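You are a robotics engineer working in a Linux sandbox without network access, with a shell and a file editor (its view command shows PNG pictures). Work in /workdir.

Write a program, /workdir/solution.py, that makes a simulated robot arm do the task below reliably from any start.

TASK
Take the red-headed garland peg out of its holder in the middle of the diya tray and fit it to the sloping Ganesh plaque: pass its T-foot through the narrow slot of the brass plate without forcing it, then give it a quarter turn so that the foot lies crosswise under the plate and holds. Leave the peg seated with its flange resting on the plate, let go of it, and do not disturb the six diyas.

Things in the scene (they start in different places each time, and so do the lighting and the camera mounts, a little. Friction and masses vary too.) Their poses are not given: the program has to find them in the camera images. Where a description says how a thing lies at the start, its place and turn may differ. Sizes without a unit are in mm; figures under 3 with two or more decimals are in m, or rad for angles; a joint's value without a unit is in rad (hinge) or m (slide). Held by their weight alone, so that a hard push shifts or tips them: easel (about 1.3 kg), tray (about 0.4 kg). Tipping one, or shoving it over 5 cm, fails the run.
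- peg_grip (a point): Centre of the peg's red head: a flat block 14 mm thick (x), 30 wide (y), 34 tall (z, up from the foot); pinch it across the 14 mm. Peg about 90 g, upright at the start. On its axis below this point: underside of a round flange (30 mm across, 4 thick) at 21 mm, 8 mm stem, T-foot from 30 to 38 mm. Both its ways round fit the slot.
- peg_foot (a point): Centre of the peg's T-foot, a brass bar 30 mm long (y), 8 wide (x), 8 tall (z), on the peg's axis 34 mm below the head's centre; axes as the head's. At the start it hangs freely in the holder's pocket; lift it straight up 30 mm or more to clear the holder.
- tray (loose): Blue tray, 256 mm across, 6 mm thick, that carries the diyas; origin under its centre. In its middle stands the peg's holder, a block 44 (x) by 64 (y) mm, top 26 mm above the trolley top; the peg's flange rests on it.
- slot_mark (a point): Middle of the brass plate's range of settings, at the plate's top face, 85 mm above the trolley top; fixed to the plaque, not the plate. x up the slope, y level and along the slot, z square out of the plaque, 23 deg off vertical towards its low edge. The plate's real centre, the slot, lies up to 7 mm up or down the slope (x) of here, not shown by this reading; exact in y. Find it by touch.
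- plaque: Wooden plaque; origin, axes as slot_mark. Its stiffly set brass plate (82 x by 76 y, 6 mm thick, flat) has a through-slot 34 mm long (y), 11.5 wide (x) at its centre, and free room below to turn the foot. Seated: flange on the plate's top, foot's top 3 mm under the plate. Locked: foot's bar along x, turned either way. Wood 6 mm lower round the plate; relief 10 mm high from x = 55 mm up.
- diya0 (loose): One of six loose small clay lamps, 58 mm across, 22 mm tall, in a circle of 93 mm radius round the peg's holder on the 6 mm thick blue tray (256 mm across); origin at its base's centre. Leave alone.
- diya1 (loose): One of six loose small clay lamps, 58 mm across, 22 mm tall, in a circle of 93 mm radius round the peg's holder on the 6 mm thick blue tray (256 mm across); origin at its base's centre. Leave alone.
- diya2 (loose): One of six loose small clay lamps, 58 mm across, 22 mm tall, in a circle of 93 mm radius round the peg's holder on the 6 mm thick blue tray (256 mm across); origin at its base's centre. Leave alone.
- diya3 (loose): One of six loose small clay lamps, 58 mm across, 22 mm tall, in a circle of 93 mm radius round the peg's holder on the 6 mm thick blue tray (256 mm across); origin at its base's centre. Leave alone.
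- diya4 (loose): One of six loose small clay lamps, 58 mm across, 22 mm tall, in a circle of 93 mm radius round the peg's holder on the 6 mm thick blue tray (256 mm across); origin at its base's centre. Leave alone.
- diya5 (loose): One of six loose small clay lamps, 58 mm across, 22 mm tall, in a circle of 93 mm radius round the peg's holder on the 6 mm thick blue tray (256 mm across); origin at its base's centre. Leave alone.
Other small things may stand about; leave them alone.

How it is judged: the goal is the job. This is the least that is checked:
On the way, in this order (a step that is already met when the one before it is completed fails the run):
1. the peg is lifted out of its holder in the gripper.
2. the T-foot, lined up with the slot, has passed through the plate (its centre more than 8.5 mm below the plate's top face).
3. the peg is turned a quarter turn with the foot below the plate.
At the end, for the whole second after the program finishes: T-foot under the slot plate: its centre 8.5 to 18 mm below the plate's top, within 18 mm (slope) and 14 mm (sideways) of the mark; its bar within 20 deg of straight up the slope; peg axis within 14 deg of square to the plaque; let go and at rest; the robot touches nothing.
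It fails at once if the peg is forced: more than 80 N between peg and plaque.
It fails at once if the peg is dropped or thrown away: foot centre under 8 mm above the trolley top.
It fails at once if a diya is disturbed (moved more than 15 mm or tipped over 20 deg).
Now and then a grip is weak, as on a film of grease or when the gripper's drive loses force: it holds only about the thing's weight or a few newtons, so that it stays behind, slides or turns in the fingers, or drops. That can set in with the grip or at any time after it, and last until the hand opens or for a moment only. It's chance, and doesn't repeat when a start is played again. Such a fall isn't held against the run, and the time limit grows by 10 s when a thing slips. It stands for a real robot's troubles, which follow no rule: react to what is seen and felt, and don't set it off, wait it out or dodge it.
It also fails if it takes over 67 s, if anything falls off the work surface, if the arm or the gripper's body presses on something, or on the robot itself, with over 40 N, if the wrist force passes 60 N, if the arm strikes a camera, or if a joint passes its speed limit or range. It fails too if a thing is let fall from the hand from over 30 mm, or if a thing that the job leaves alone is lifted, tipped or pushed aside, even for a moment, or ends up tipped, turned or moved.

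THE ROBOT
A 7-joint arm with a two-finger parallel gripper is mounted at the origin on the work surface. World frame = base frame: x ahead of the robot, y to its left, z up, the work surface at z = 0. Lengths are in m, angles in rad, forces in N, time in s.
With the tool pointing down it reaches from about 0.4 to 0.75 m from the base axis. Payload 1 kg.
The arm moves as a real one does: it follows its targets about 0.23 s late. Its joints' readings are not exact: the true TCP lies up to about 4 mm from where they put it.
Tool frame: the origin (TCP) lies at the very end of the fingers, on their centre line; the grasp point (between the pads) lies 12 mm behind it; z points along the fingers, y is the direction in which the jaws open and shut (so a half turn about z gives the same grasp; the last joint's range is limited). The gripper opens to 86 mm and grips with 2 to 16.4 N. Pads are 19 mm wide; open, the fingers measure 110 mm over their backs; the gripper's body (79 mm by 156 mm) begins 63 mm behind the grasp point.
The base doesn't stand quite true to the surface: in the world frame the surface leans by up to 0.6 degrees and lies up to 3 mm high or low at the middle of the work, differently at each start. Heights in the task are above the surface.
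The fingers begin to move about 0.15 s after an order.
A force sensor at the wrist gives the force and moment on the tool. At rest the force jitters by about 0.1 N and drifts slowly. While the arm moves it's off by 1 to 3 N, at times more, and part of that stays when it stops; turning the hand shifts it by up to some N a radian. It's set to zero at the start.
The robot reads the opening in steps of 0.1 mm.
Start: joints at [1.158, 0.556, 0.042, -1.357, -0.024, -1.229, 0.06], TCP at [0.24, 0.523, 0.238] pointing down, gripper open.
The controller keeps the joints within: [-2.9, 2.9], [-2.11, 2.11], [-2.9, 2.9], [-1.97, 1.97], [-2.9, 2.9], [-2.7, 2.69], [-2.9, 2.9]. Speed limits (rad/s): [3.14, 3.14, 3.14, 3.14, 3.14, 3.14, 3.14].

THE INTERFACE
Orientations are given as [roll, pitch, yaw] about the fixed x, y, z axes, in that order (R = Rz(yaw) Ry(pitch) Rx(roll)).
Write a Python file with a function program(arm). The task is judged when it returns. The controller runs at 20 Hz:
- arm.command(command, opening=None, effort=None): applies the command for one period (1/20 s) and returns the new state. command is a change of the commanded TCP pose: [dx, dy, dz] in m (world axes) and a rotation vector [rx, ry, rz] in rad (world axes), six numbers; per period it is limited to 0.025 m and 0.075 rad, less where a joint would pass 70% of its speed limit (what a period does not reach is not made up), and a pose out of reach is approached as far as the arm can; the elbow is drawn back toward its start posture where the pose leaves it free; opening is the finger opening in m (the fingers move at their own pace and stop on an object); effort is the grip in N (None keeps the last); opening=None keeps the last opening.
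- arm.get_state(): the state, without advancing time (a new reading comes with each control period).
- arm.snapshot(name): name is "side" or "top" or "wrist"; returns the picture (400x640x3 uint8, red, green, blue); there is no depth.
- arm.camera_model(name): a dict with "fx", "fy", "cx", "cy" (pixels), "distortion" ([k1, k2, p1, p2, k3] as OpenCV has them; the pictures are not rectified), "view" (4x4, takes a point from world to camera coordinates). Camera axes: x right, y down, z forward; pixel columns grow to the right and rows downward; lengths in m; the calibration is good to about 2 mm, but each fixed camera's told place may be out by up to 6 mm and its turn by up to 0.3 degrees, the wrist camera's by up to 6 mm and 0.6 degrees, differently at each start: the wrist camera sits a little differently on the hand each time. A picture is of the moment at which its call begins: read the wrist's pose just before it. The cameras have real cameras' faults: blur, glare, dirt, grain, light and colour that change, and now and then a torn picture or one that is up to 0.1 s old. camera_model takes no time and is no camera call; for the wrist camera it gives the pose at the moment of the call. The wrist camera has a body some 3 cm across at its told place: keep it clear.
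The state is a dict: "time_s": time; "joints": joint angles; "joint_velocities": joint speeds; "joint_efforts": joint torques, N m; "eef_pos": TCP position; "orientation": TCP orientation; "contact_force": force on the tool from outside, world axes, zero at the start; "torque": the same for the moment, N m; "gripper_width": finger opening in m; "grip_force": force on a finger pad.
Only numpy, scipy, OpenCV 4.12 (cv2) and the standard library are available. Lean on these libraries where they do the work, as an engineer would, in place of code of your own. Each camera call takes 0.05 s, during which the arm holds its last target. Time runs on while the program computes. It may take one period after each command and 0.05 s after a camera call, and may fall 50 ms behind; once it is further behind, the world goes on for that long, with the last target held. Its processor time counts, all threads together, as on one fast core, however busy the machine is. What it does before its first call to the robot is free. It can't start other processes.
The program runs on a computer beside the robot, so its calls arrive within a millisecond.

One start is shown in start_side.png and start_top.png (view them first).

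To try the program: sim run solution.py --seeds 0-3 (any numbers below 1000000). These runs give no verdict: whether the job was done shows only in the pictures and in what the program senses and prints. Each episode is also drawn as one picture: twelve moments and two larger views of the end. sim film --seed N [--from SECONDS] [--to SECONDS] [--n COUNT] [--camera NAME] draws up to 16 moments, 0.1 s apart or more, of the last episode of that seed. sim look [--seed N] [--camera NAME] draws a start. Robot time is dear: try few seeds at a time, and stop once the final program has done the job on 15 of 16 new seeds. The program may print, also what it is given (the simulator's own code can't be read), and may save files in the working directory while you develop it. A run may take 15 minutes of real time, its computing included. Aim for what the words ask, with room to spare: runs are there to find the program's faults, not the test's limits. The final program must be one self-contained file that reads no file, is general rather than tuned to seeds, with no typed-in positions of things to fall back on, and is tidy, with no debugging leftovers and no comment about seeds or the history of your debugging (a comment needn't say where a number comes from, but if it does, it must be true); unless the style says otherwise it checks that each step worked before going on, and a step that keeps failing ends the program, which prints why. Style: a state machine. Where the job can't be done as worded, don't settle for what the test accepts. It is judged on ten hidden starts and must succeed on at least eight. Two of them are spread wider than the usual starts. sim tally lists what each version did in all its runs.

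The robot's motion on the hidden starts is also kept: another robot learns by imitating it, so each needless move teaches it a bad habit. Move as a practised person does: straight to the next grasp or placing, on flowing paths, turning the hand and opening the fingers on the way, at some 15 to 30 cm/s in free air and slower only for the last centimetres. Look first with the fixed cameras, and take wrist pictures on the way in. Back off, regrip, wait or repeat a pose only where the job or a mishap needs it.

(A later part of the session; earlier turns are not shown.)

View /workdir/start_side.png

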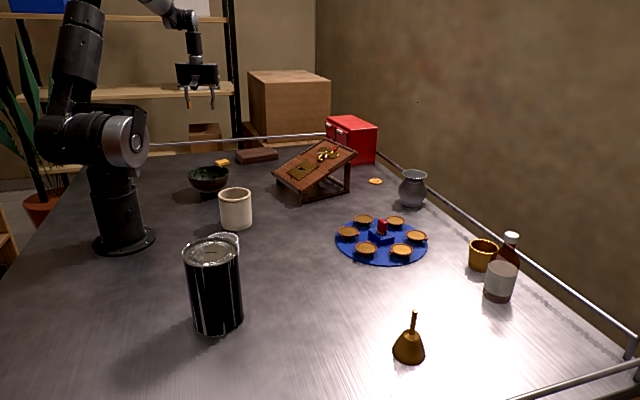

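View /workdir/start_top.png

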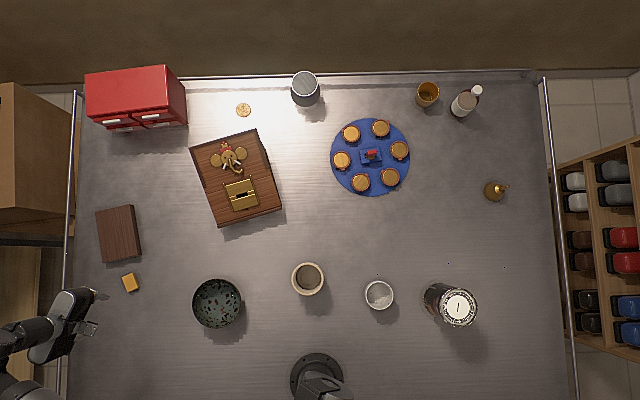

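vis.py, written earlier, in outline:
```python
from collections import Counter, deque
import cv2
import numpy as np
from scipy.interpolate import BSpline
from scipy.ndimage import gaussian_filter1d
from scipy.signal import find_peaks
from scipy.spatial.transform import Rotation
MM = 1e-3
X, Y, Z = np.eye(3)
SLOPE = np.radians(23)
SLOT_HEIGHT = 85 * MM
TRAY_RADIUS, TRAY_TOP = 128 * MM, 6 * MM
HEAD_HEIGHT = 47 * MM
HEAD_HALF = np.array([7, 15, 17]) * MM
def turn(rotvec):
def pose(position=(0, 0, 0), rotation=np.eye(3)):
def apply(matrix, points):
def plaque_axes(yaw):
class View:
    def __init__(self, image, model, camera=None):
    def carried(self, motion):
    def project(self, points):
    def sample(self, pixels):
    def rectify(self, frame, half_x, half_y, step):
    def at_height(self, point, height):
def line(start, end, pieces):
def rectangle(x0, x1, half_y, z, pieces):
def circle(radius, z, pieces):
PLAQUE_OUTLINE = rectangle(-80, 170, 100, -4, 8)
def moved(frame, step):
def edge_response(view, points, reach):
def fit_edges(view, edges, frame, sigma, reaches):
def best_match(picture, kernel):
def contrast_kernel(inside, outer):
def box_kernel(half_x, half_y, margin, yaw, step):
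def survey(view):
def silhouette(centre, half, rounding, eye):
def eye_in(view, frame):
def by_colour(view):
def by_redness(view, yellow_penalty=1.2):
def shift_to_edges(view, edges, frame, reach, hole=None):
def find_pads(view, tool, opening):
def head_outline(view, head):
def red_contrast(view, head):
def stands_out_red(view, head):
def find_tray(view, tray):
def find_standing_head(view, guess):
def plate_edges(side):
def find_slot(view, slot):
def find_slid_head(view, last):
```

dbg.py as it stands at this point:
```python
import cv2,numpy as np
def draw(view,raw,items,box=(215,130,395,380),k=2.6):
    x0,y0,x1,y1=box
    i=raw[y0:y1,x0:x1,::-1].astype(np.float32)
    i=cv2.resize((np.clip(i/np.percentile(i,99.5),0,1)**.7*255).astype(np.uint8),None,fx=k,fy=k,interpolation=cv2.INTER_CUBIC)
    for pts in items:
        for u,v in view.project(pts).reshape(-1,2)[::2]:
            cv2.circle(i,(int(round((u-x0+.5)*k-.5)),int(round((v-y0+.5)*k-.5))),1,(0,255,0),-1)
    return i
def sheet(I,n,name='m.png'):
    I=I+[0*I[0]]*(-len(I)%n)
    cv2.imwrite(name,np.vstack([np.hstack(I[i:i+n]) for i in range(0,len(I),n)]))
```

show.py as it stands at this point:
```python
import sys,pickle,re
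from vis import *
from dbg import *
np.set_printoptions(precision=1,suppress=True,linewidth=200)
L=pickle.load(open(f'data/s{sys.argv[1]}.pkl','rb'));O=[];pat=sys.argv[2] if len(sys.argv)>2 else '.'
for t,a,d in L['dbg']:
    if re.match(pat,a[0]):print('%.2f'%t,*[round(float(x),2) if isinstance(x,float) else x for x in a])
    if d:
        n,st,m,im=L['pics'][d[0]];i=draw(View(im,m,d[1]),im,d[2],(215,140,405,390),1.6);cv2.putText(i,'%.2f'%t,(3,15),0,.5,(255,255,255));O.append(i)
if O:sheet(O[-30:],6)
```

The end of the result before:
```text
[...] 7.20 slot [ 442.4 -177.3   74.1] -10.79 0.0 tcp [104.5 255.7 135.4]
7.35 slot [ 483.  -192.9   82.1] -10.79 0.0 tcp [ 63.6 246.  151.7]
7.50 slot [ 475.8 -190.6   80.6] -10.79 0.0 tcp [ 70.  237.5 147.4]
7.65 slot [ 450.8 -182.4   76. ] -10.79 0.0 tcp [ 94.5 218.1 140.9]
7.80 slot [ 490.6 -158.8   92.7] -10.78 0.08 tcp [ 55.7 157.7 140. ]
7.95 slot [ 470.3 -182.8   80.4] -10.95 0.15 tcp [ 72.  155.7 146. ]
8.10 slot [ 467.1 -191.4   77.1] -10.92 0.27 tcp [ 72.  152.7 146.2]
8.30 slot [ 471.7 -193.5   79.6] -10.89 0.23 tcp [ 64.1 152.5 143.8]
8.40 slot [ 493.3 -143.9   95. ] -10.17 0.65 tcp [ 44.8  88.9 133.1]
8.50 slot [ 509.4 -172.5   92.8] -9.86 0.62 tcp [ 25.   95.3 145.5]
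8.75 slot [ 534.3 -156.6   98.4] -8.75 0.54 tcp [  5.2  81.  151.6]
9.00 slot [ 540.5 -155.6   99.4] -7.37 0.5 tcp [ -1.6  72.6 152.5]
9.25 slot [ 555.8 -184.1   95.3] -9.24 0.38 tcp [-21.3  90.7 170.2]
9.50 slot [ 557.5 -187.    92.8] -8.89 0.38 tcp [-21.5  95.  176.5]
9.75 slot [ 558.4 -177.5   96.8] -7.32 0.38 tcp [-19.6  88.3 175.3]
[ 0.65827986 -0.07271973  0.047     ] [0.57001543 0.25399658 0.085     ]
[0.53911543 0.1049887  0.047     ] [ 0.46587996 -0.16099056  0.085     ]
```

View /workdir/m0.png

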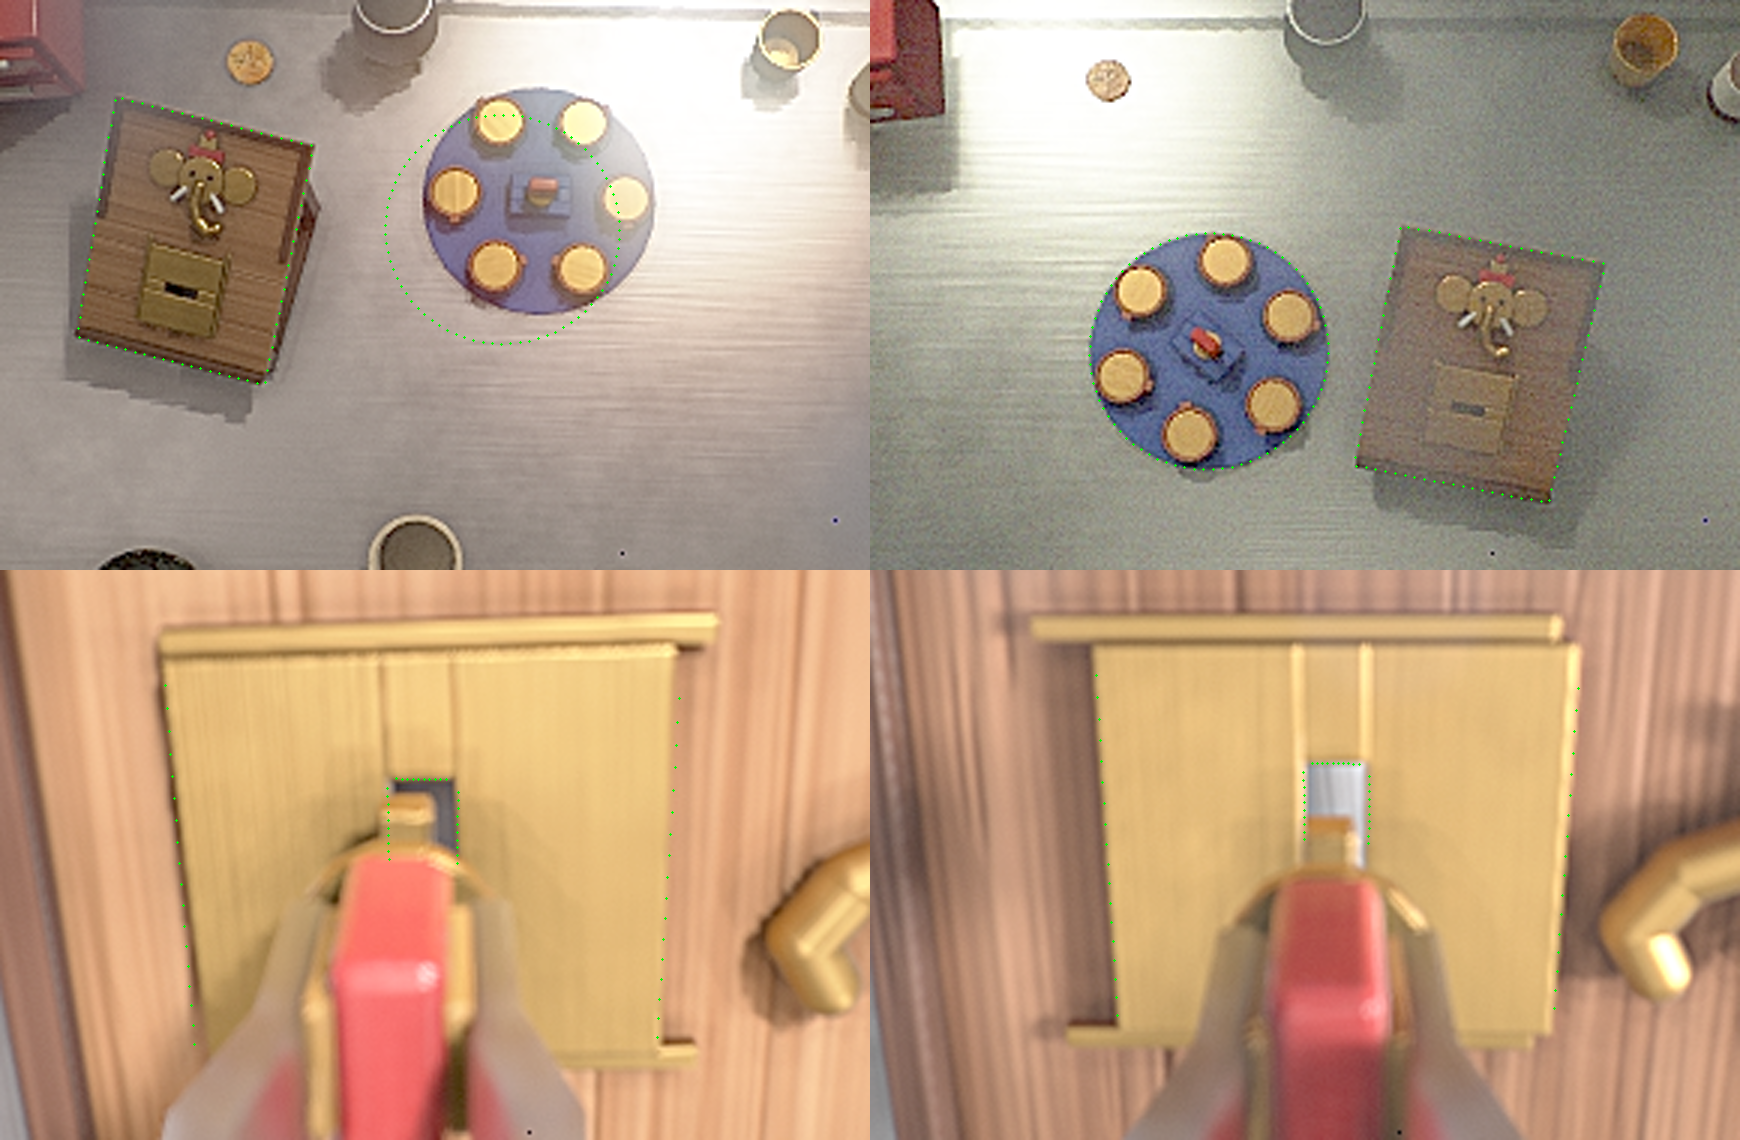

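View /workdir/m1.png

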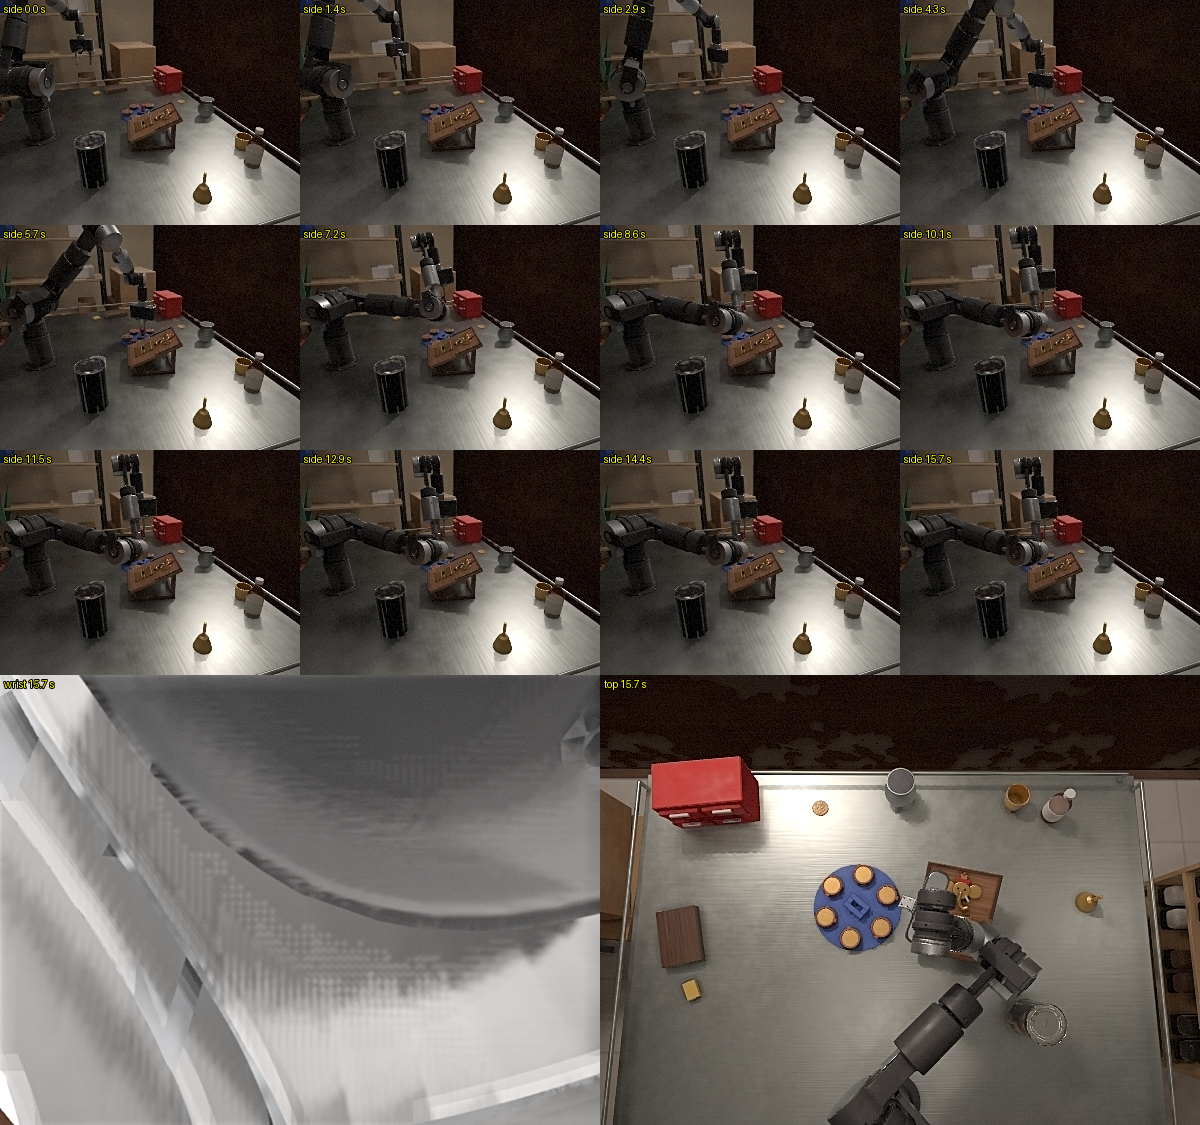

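```bash
cd /workdir; cat > t8.py <<'E'
import pickle,sys
from vis import *
from dbg import *
inv=np.linalg.inv;O=[];R=[]
for s in (2,5,12,113,20,21,22,24,25,26,27,157):
  L=pickle.load(open(f'data/s{s}.pkl','rb'));D=L['dbg']
  off=np.median([a[1] for t,a,d in D if a[0]=='pads' and a[2]>.24][-7:],0)*MM
  tz=np.median([a[1][2] for t,a,d in D if a[0]=='tray'][-3:])
  S=[(t,a) for t,a,d in D if a[0]=='slot' and a[3]>=.5];sz=np.median([a[1][2] for t,a in S[-3:]])
  I=[a for t,a,d in D if a[0]=='ins'];tc=[a[2][2] for a in I if a[3][2]>2 and a[2][2]<-11][0]
  true=sz+tc+17
  a=S[-1][1];slot=pose(a[1]*MM,plaque_axes(np.radians(a[2])));zs=[];zc=[];side=-1 if s==157 else 1
  for t,a in S:
    if not 58<a[5][2]<106:continue
    n,st,m,im=min(L['pics'],key=lambda p:abs(p[1]['time_s']+.05-t))
    T=pose(st['eef_pos'],Rotation.from_euler('xyz',st['orientation']).as_matrix());v=View(im,m).carried(pose(-T[:3,:3]@off));sl=pose(a[1]*MM,plaque_axes(np.radians(a[2])))
    E=np.concatenate([line((-60,100*side,-6),(25,100*side,-6),8),line((60,-100*side,2),(150,-100*side,2),8)])
    p,f=fit_edges(v,E,sl,[5*MM]*3+[0,0,.03],(8,4,2));zs.append(a[1][2]+(p-sl)[:3,3]@sl[:3,2]/MM)
    q,f=fit_edges(by_colour(v),plate_edges(side),sl,[5*MM]*3+[0,0,.03],(4,2));zc.append(a[1][2]+(q-sl)[:3,3]@sl[:3,2]/MM)
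    if len(zs)==2:O.append(draw(v,im,[apply(p,E)],(0,0,640,400),.95))
  R.append([true-sz,true-tz-79,true-np.median(zs),true-np.median(zc)]);print(s,np.round(R[-1],1),np.round(zs,1))
print(np.mean(R,0),np.std(R,0));print(np.corrcoef(np.array(R).T).round(1));sheet(O,3)
E
python3 t8.py
```

View /workdir/m.png

```text
2 [-1.3  3.1  1.9 -2.6] [82.4 82.  81.3 81.2 81.4]
5 [-1.  -3.9  3.8 -2.8] [77.  77.4 78.  77.8]
12 [ -8.9  -8.1  -4.3 -11.7] [83.5 84.  83.2 83.3]
113 [-1.8  0.5  2.2 -5.2] [84.8 84.9 85.  84.3 85.3]
20 [-0.6  0.7  2.7 -3.2] [83.1 81.1 82.  84.4]
21 [ 0.9 -3.2  3.6  0.8] [81.4 81.  81.3 81. ]
22 [-1.4 -3.   3.4 -3.3] [73.4 73.  73.6]
24 [-5.5 -4.3 -4.3 -6.7] [84.3 83.4 89.2]
25 [ 1.9  2.9  6.4 -0.3] [80.7 83.7 86.1 80. ]
26 [-0.8 -3.8  3.3 -2.5] [74.7 74.3 74.3 74.8]
27 [-4.  -0.4  3.  -5.9] [81.5 82.1 82.8 89.5]
157 [-2.8 -2.6  0.5 -5.3] [79.8 78.8 79.1]
[-2.10783648 -1.83492606  1.8413202  -4.07063655] [2.79350679 3.12707979 3.04421536 3.13396137]
[[1.  0.6 0.9 1. ]
 [0.6 1.  0.6 0.5]
 [0.9 0.6 1.  0.8]
 [1.  0.5 0.8 1. ]]
```

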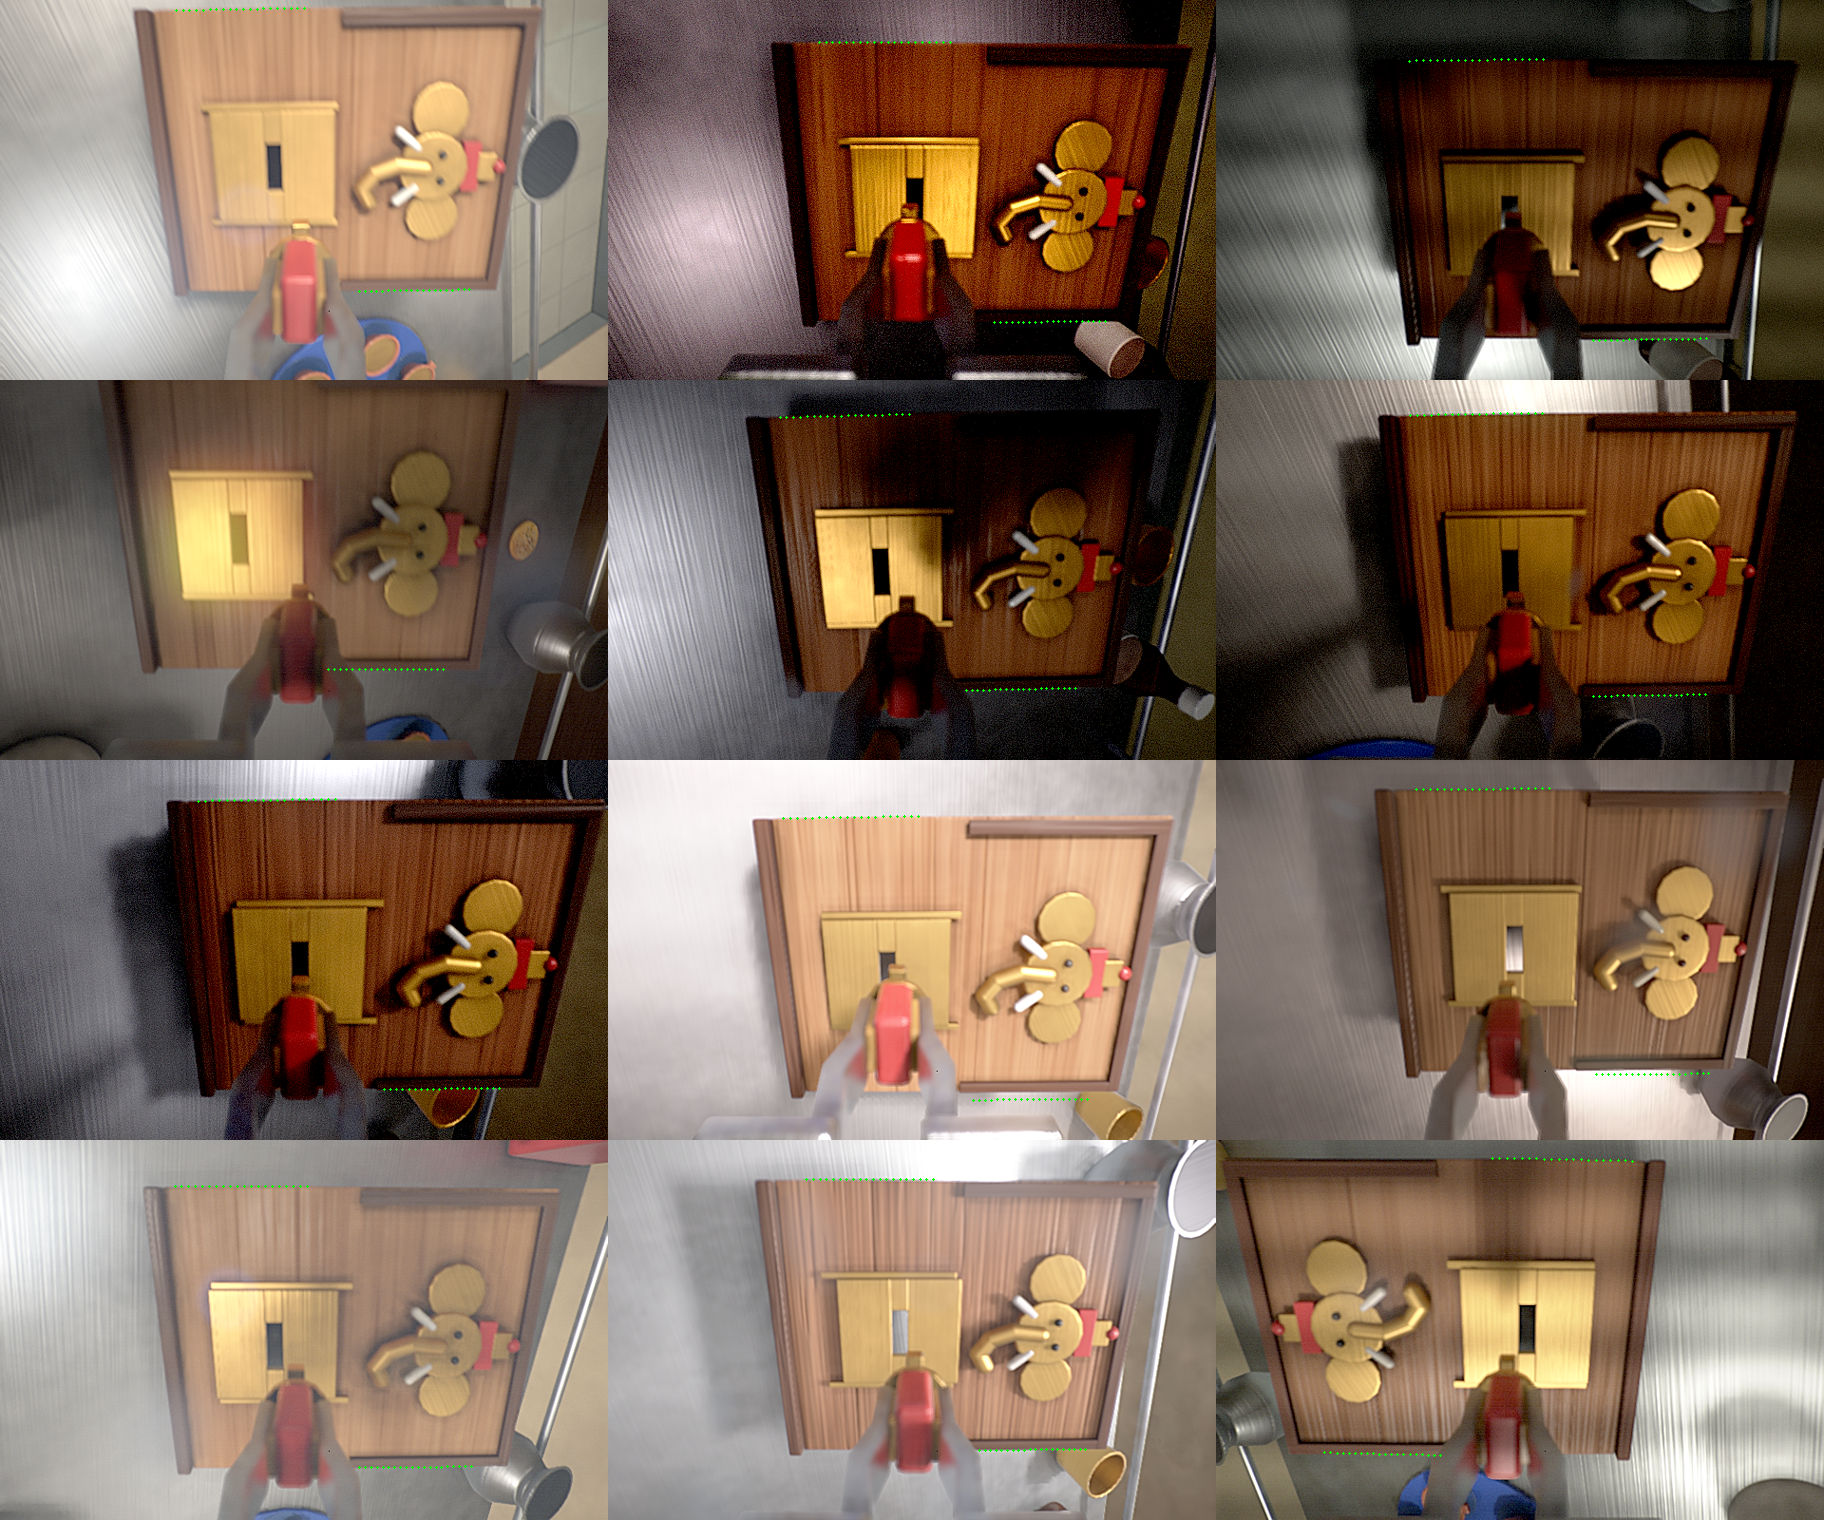

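```bash
cd /workdir; python3 show.py 24 'ins' | tail -36 | awk 'NR%2==0'; cat > t9.py <<'E'
import pickle,sys
from vis import *
from dbg import *
inv=np.linalg.inv;O=[]
for s in (2,5,12,113,20,21,22,24,25,26,27,157):
  L=pickle.load(open(f'data/s{s}.pkl','rb'));D=L['dbg']
  off=np.median([a[1] for t,a,d in D if a[0]=='pads' and a[2]>.24][-7:],0)*MM
  def vw(t):
    n,st,m,im=min(L['pics'],key=lambda p:abs(p[1]['time_s']+.05-t))
    T=pose(st['eef_pos'],Rotation.from_euler('xyz',st['orientation']).as_matrix());return View(im,m).carried(pose(-T[:3,:3]@off)),T,im
  Z_=[]
  for t,a,d in D:
    if a[0]=='tray':
      v,T,im=vw(t);tr,f=find_tray(by_colour(v),pose(a[1]*MM));t2,f2=fit_edges(v,circle(127.7,0,48),tr,[5*MM]*3+[.008,.008,0],(4,2));Z_.append((tr[2,3]/MM,t2[2,3]/MM,f2*10))
  if s in(24,25,21):O.append(draw(v,im,[apply(tr,circle(127.7,0,48))],(0,0,640,400),.95))
  t0,h=[(t,a[1]) for t,a,d in D if a[0]=='held'][0];held=pose(h*MM,(turn(Z*np.pi/2)@turn(X*np.pi)).T);H=[]
  for t in t0+np.arange(1,3,.3):
    v,T,im=vw(t);r=by_redness(v.carried(inv(T)));H.append(fit_edges(r,head_outline(r,held),held,[10*MM]*3+[0]*3,(6,3,2))[0][:3,3]/MM-h)
  if s in(24,25,21):O.append(draw(r,im,[apply(held,head_outline(r,held))],(160,200,480,400),1.9))
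  print(s,(off/MM).round(1),np.round(Z_[-5:],1).T.tolist(),np.median(H,0).round(1))
sheet(O[::2]+O[1::2],3)
E
python3 t9.py
```

View /workdir/m.png

```text
8.20 ins 0.6 [0.6 0.7 4.6] [ 0.1  0.1 -0.5]
8.30 ins -1.6 [0.7 0.3 3.6] [-0.5 -0.   0.1]
8.40 ins -3.8 [ 0.5 -1.   1.8] [-0.1 -0.4 -0.1]
8.50 ins -6.0 [ 0.3  0.1 -0.7] [-0.3  0.5 -0.2]
8.60 ins -8.2 [ 0.4  0.1 -3. ] [-0.3  0.2 -0.2]
8.70 ins -10.4 [ 0.2  0.  -5.3] [-0.2  0.3 -0. ]
8.80 ins -12.6 [ 1.  -0.  -7.4] [ 0.6  0.1 -0.3]
8.90 ins -14.8 [ 0.8  0.  -9.7] [ 0.1 -0.  -0.2]
9.00 ins -17.0 [  0.7   0.  -11.9] [-0.1  0.4 -0.1]
9.10 ins -17.9 [  0.7   0.1 -14.1] [ 0.1  0.6 -0.1]
9.20 ins -18.8 [  0.6   0.1 -15.9] [ 0.2 -0.  -0.2]
9.30 ins -19.7 [  0.7   0.2 -17.1] [-0.2  0.4 -0.1]
9.40 ins -20.6 [  0.7   0.2 -18.2] [-0.1 -0.1  0. ]
9.50 ins -21.5 [  0.7   0.2 -19.1] [-0.1 -0.3  0.5]
9.60 ins -22.4 [  0.7   0.2 -20. ] [-0.2  0.  -0.1]
9.70 ins -23.3 [  0.7   0.2 -21. ] [-0.2 -0.3  0.3]
9.80 ins -24.2 [  0.7   0.2 -21.9] [-0.1 -0.2  0.2]
9.90 ins -25.1 [  0.7   0.2 -22.5] [-0.7  0.5  3.2]
2 [-3.   1.3 -0.3] [[0.2, 0.6, 1.1, 1.2, 1.3], [1.0, 0.9, 1.3, 1.3, 1.4], [7.1, 6.0, 5.8, 5.2, 5.2]] [-0.5  0.   0. ]
5 [4.5 1.5 2.8] [[6.0, 5.9, 6.1, 6.1, 6.3], [5.8, 5.8, 6.0, 6.0, 6.1], [6.0, 5.2, 5.2, 5.6, 5.4]] [ 0.8  0.7 -1.5]
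12 [ 0.5  0.4 -0.5] [[7.6, 7.7, 7.9, 8.1, 8.0], [10.1, 8.6, 8.6, 8.9, 8.7], [6.0, 4.6, 4.2, 4.8, 4.4]] [ 1.  -0.5 -0.8]
113 [4.4 0.5 2.4] [[6.6, 6.4, 7.2, 7.5, 7.6], [7.0, 7.0, 7.5, 7.7, 7.8], [5.6, 5.6, 5.0, 4.6, 5.0]] [ 0.6  0.1 -1.5]
20 [-0.5  0.3 -0.4] [[4.7, 4.9, 5.6, 5.6, 5.8], [5.3, 5.4, 6.0, 6.4, 6.5], [6.7, 3.5, 5.2, 4.8, 4.2]] [-0.8  0.1  0.6]
21 [1.1 1.  1.2] [[8.5, 8.1, 9.4, 9.4, 9.8], [8.5, 8.6, 9.1, 9.6, 9.9], [5.4, 6.2, 6.0, 4.8, 4.2]] [ 0.5 -0.2 -1.6]
22 [-1.5  1.2  0.4] [[-0.2, 0.3, 0.4, 0.7, 1.0], [-0.7, 0.1, 0.5, 1.3, 1.0], [6.0, 6.5, 6.7, 4.2, 4.0]] [-0.4  0.  -0.5]
24 [ 4.5 -4.4  1.5] [[3.9, 4.2, 4.8, 5.3, 5.3], [4.6, 4.5, 5.3, 5.5, 5.6], [5.4, 4.2, 5.2, 5.0, 5.2]] [ 0.6  0.2 -1. ]
25 [-2.8 -3.3 -0.2] [[4.6, 5.3, 6.2, 6.7, 6.7], [4.9, 5.4, 5.7, 5.8, 6.2], [4.4, 5.2, 4.4, 4.6, 4.6]] [-1.5  0.3  2.9]
26 [-4.4 -0.8 -1.9] [[1.3, 0.7, 2.1, 2.3, 2.6], [1.4, 1.5, 2.2, 2.4, 2.4], [4.8, 4.8, 6.5, 6.2, 6.0]] [ 0.2  0.3 -0.8]
27 [1.1 4.  1.2] [[6.1, 6.8, 6.9, 7.1, 7.1], [7.0, 7.2, 7.1, 7.4, 7.4], [4.8, 6.5, 4.4, 6.0, 5.0]] [ 0.5  0.2 -1.3]
157 [ 0.2 -3.   0.6] [[3.2, 3.3, 3.3, 3.5, 3.7], [3.8, 3.5, 3.5, 3.5, 3.8], [6.0, 5.2, 6.5, 4.8, 4.8]] [-0.8 -0.3 -0.7]
```

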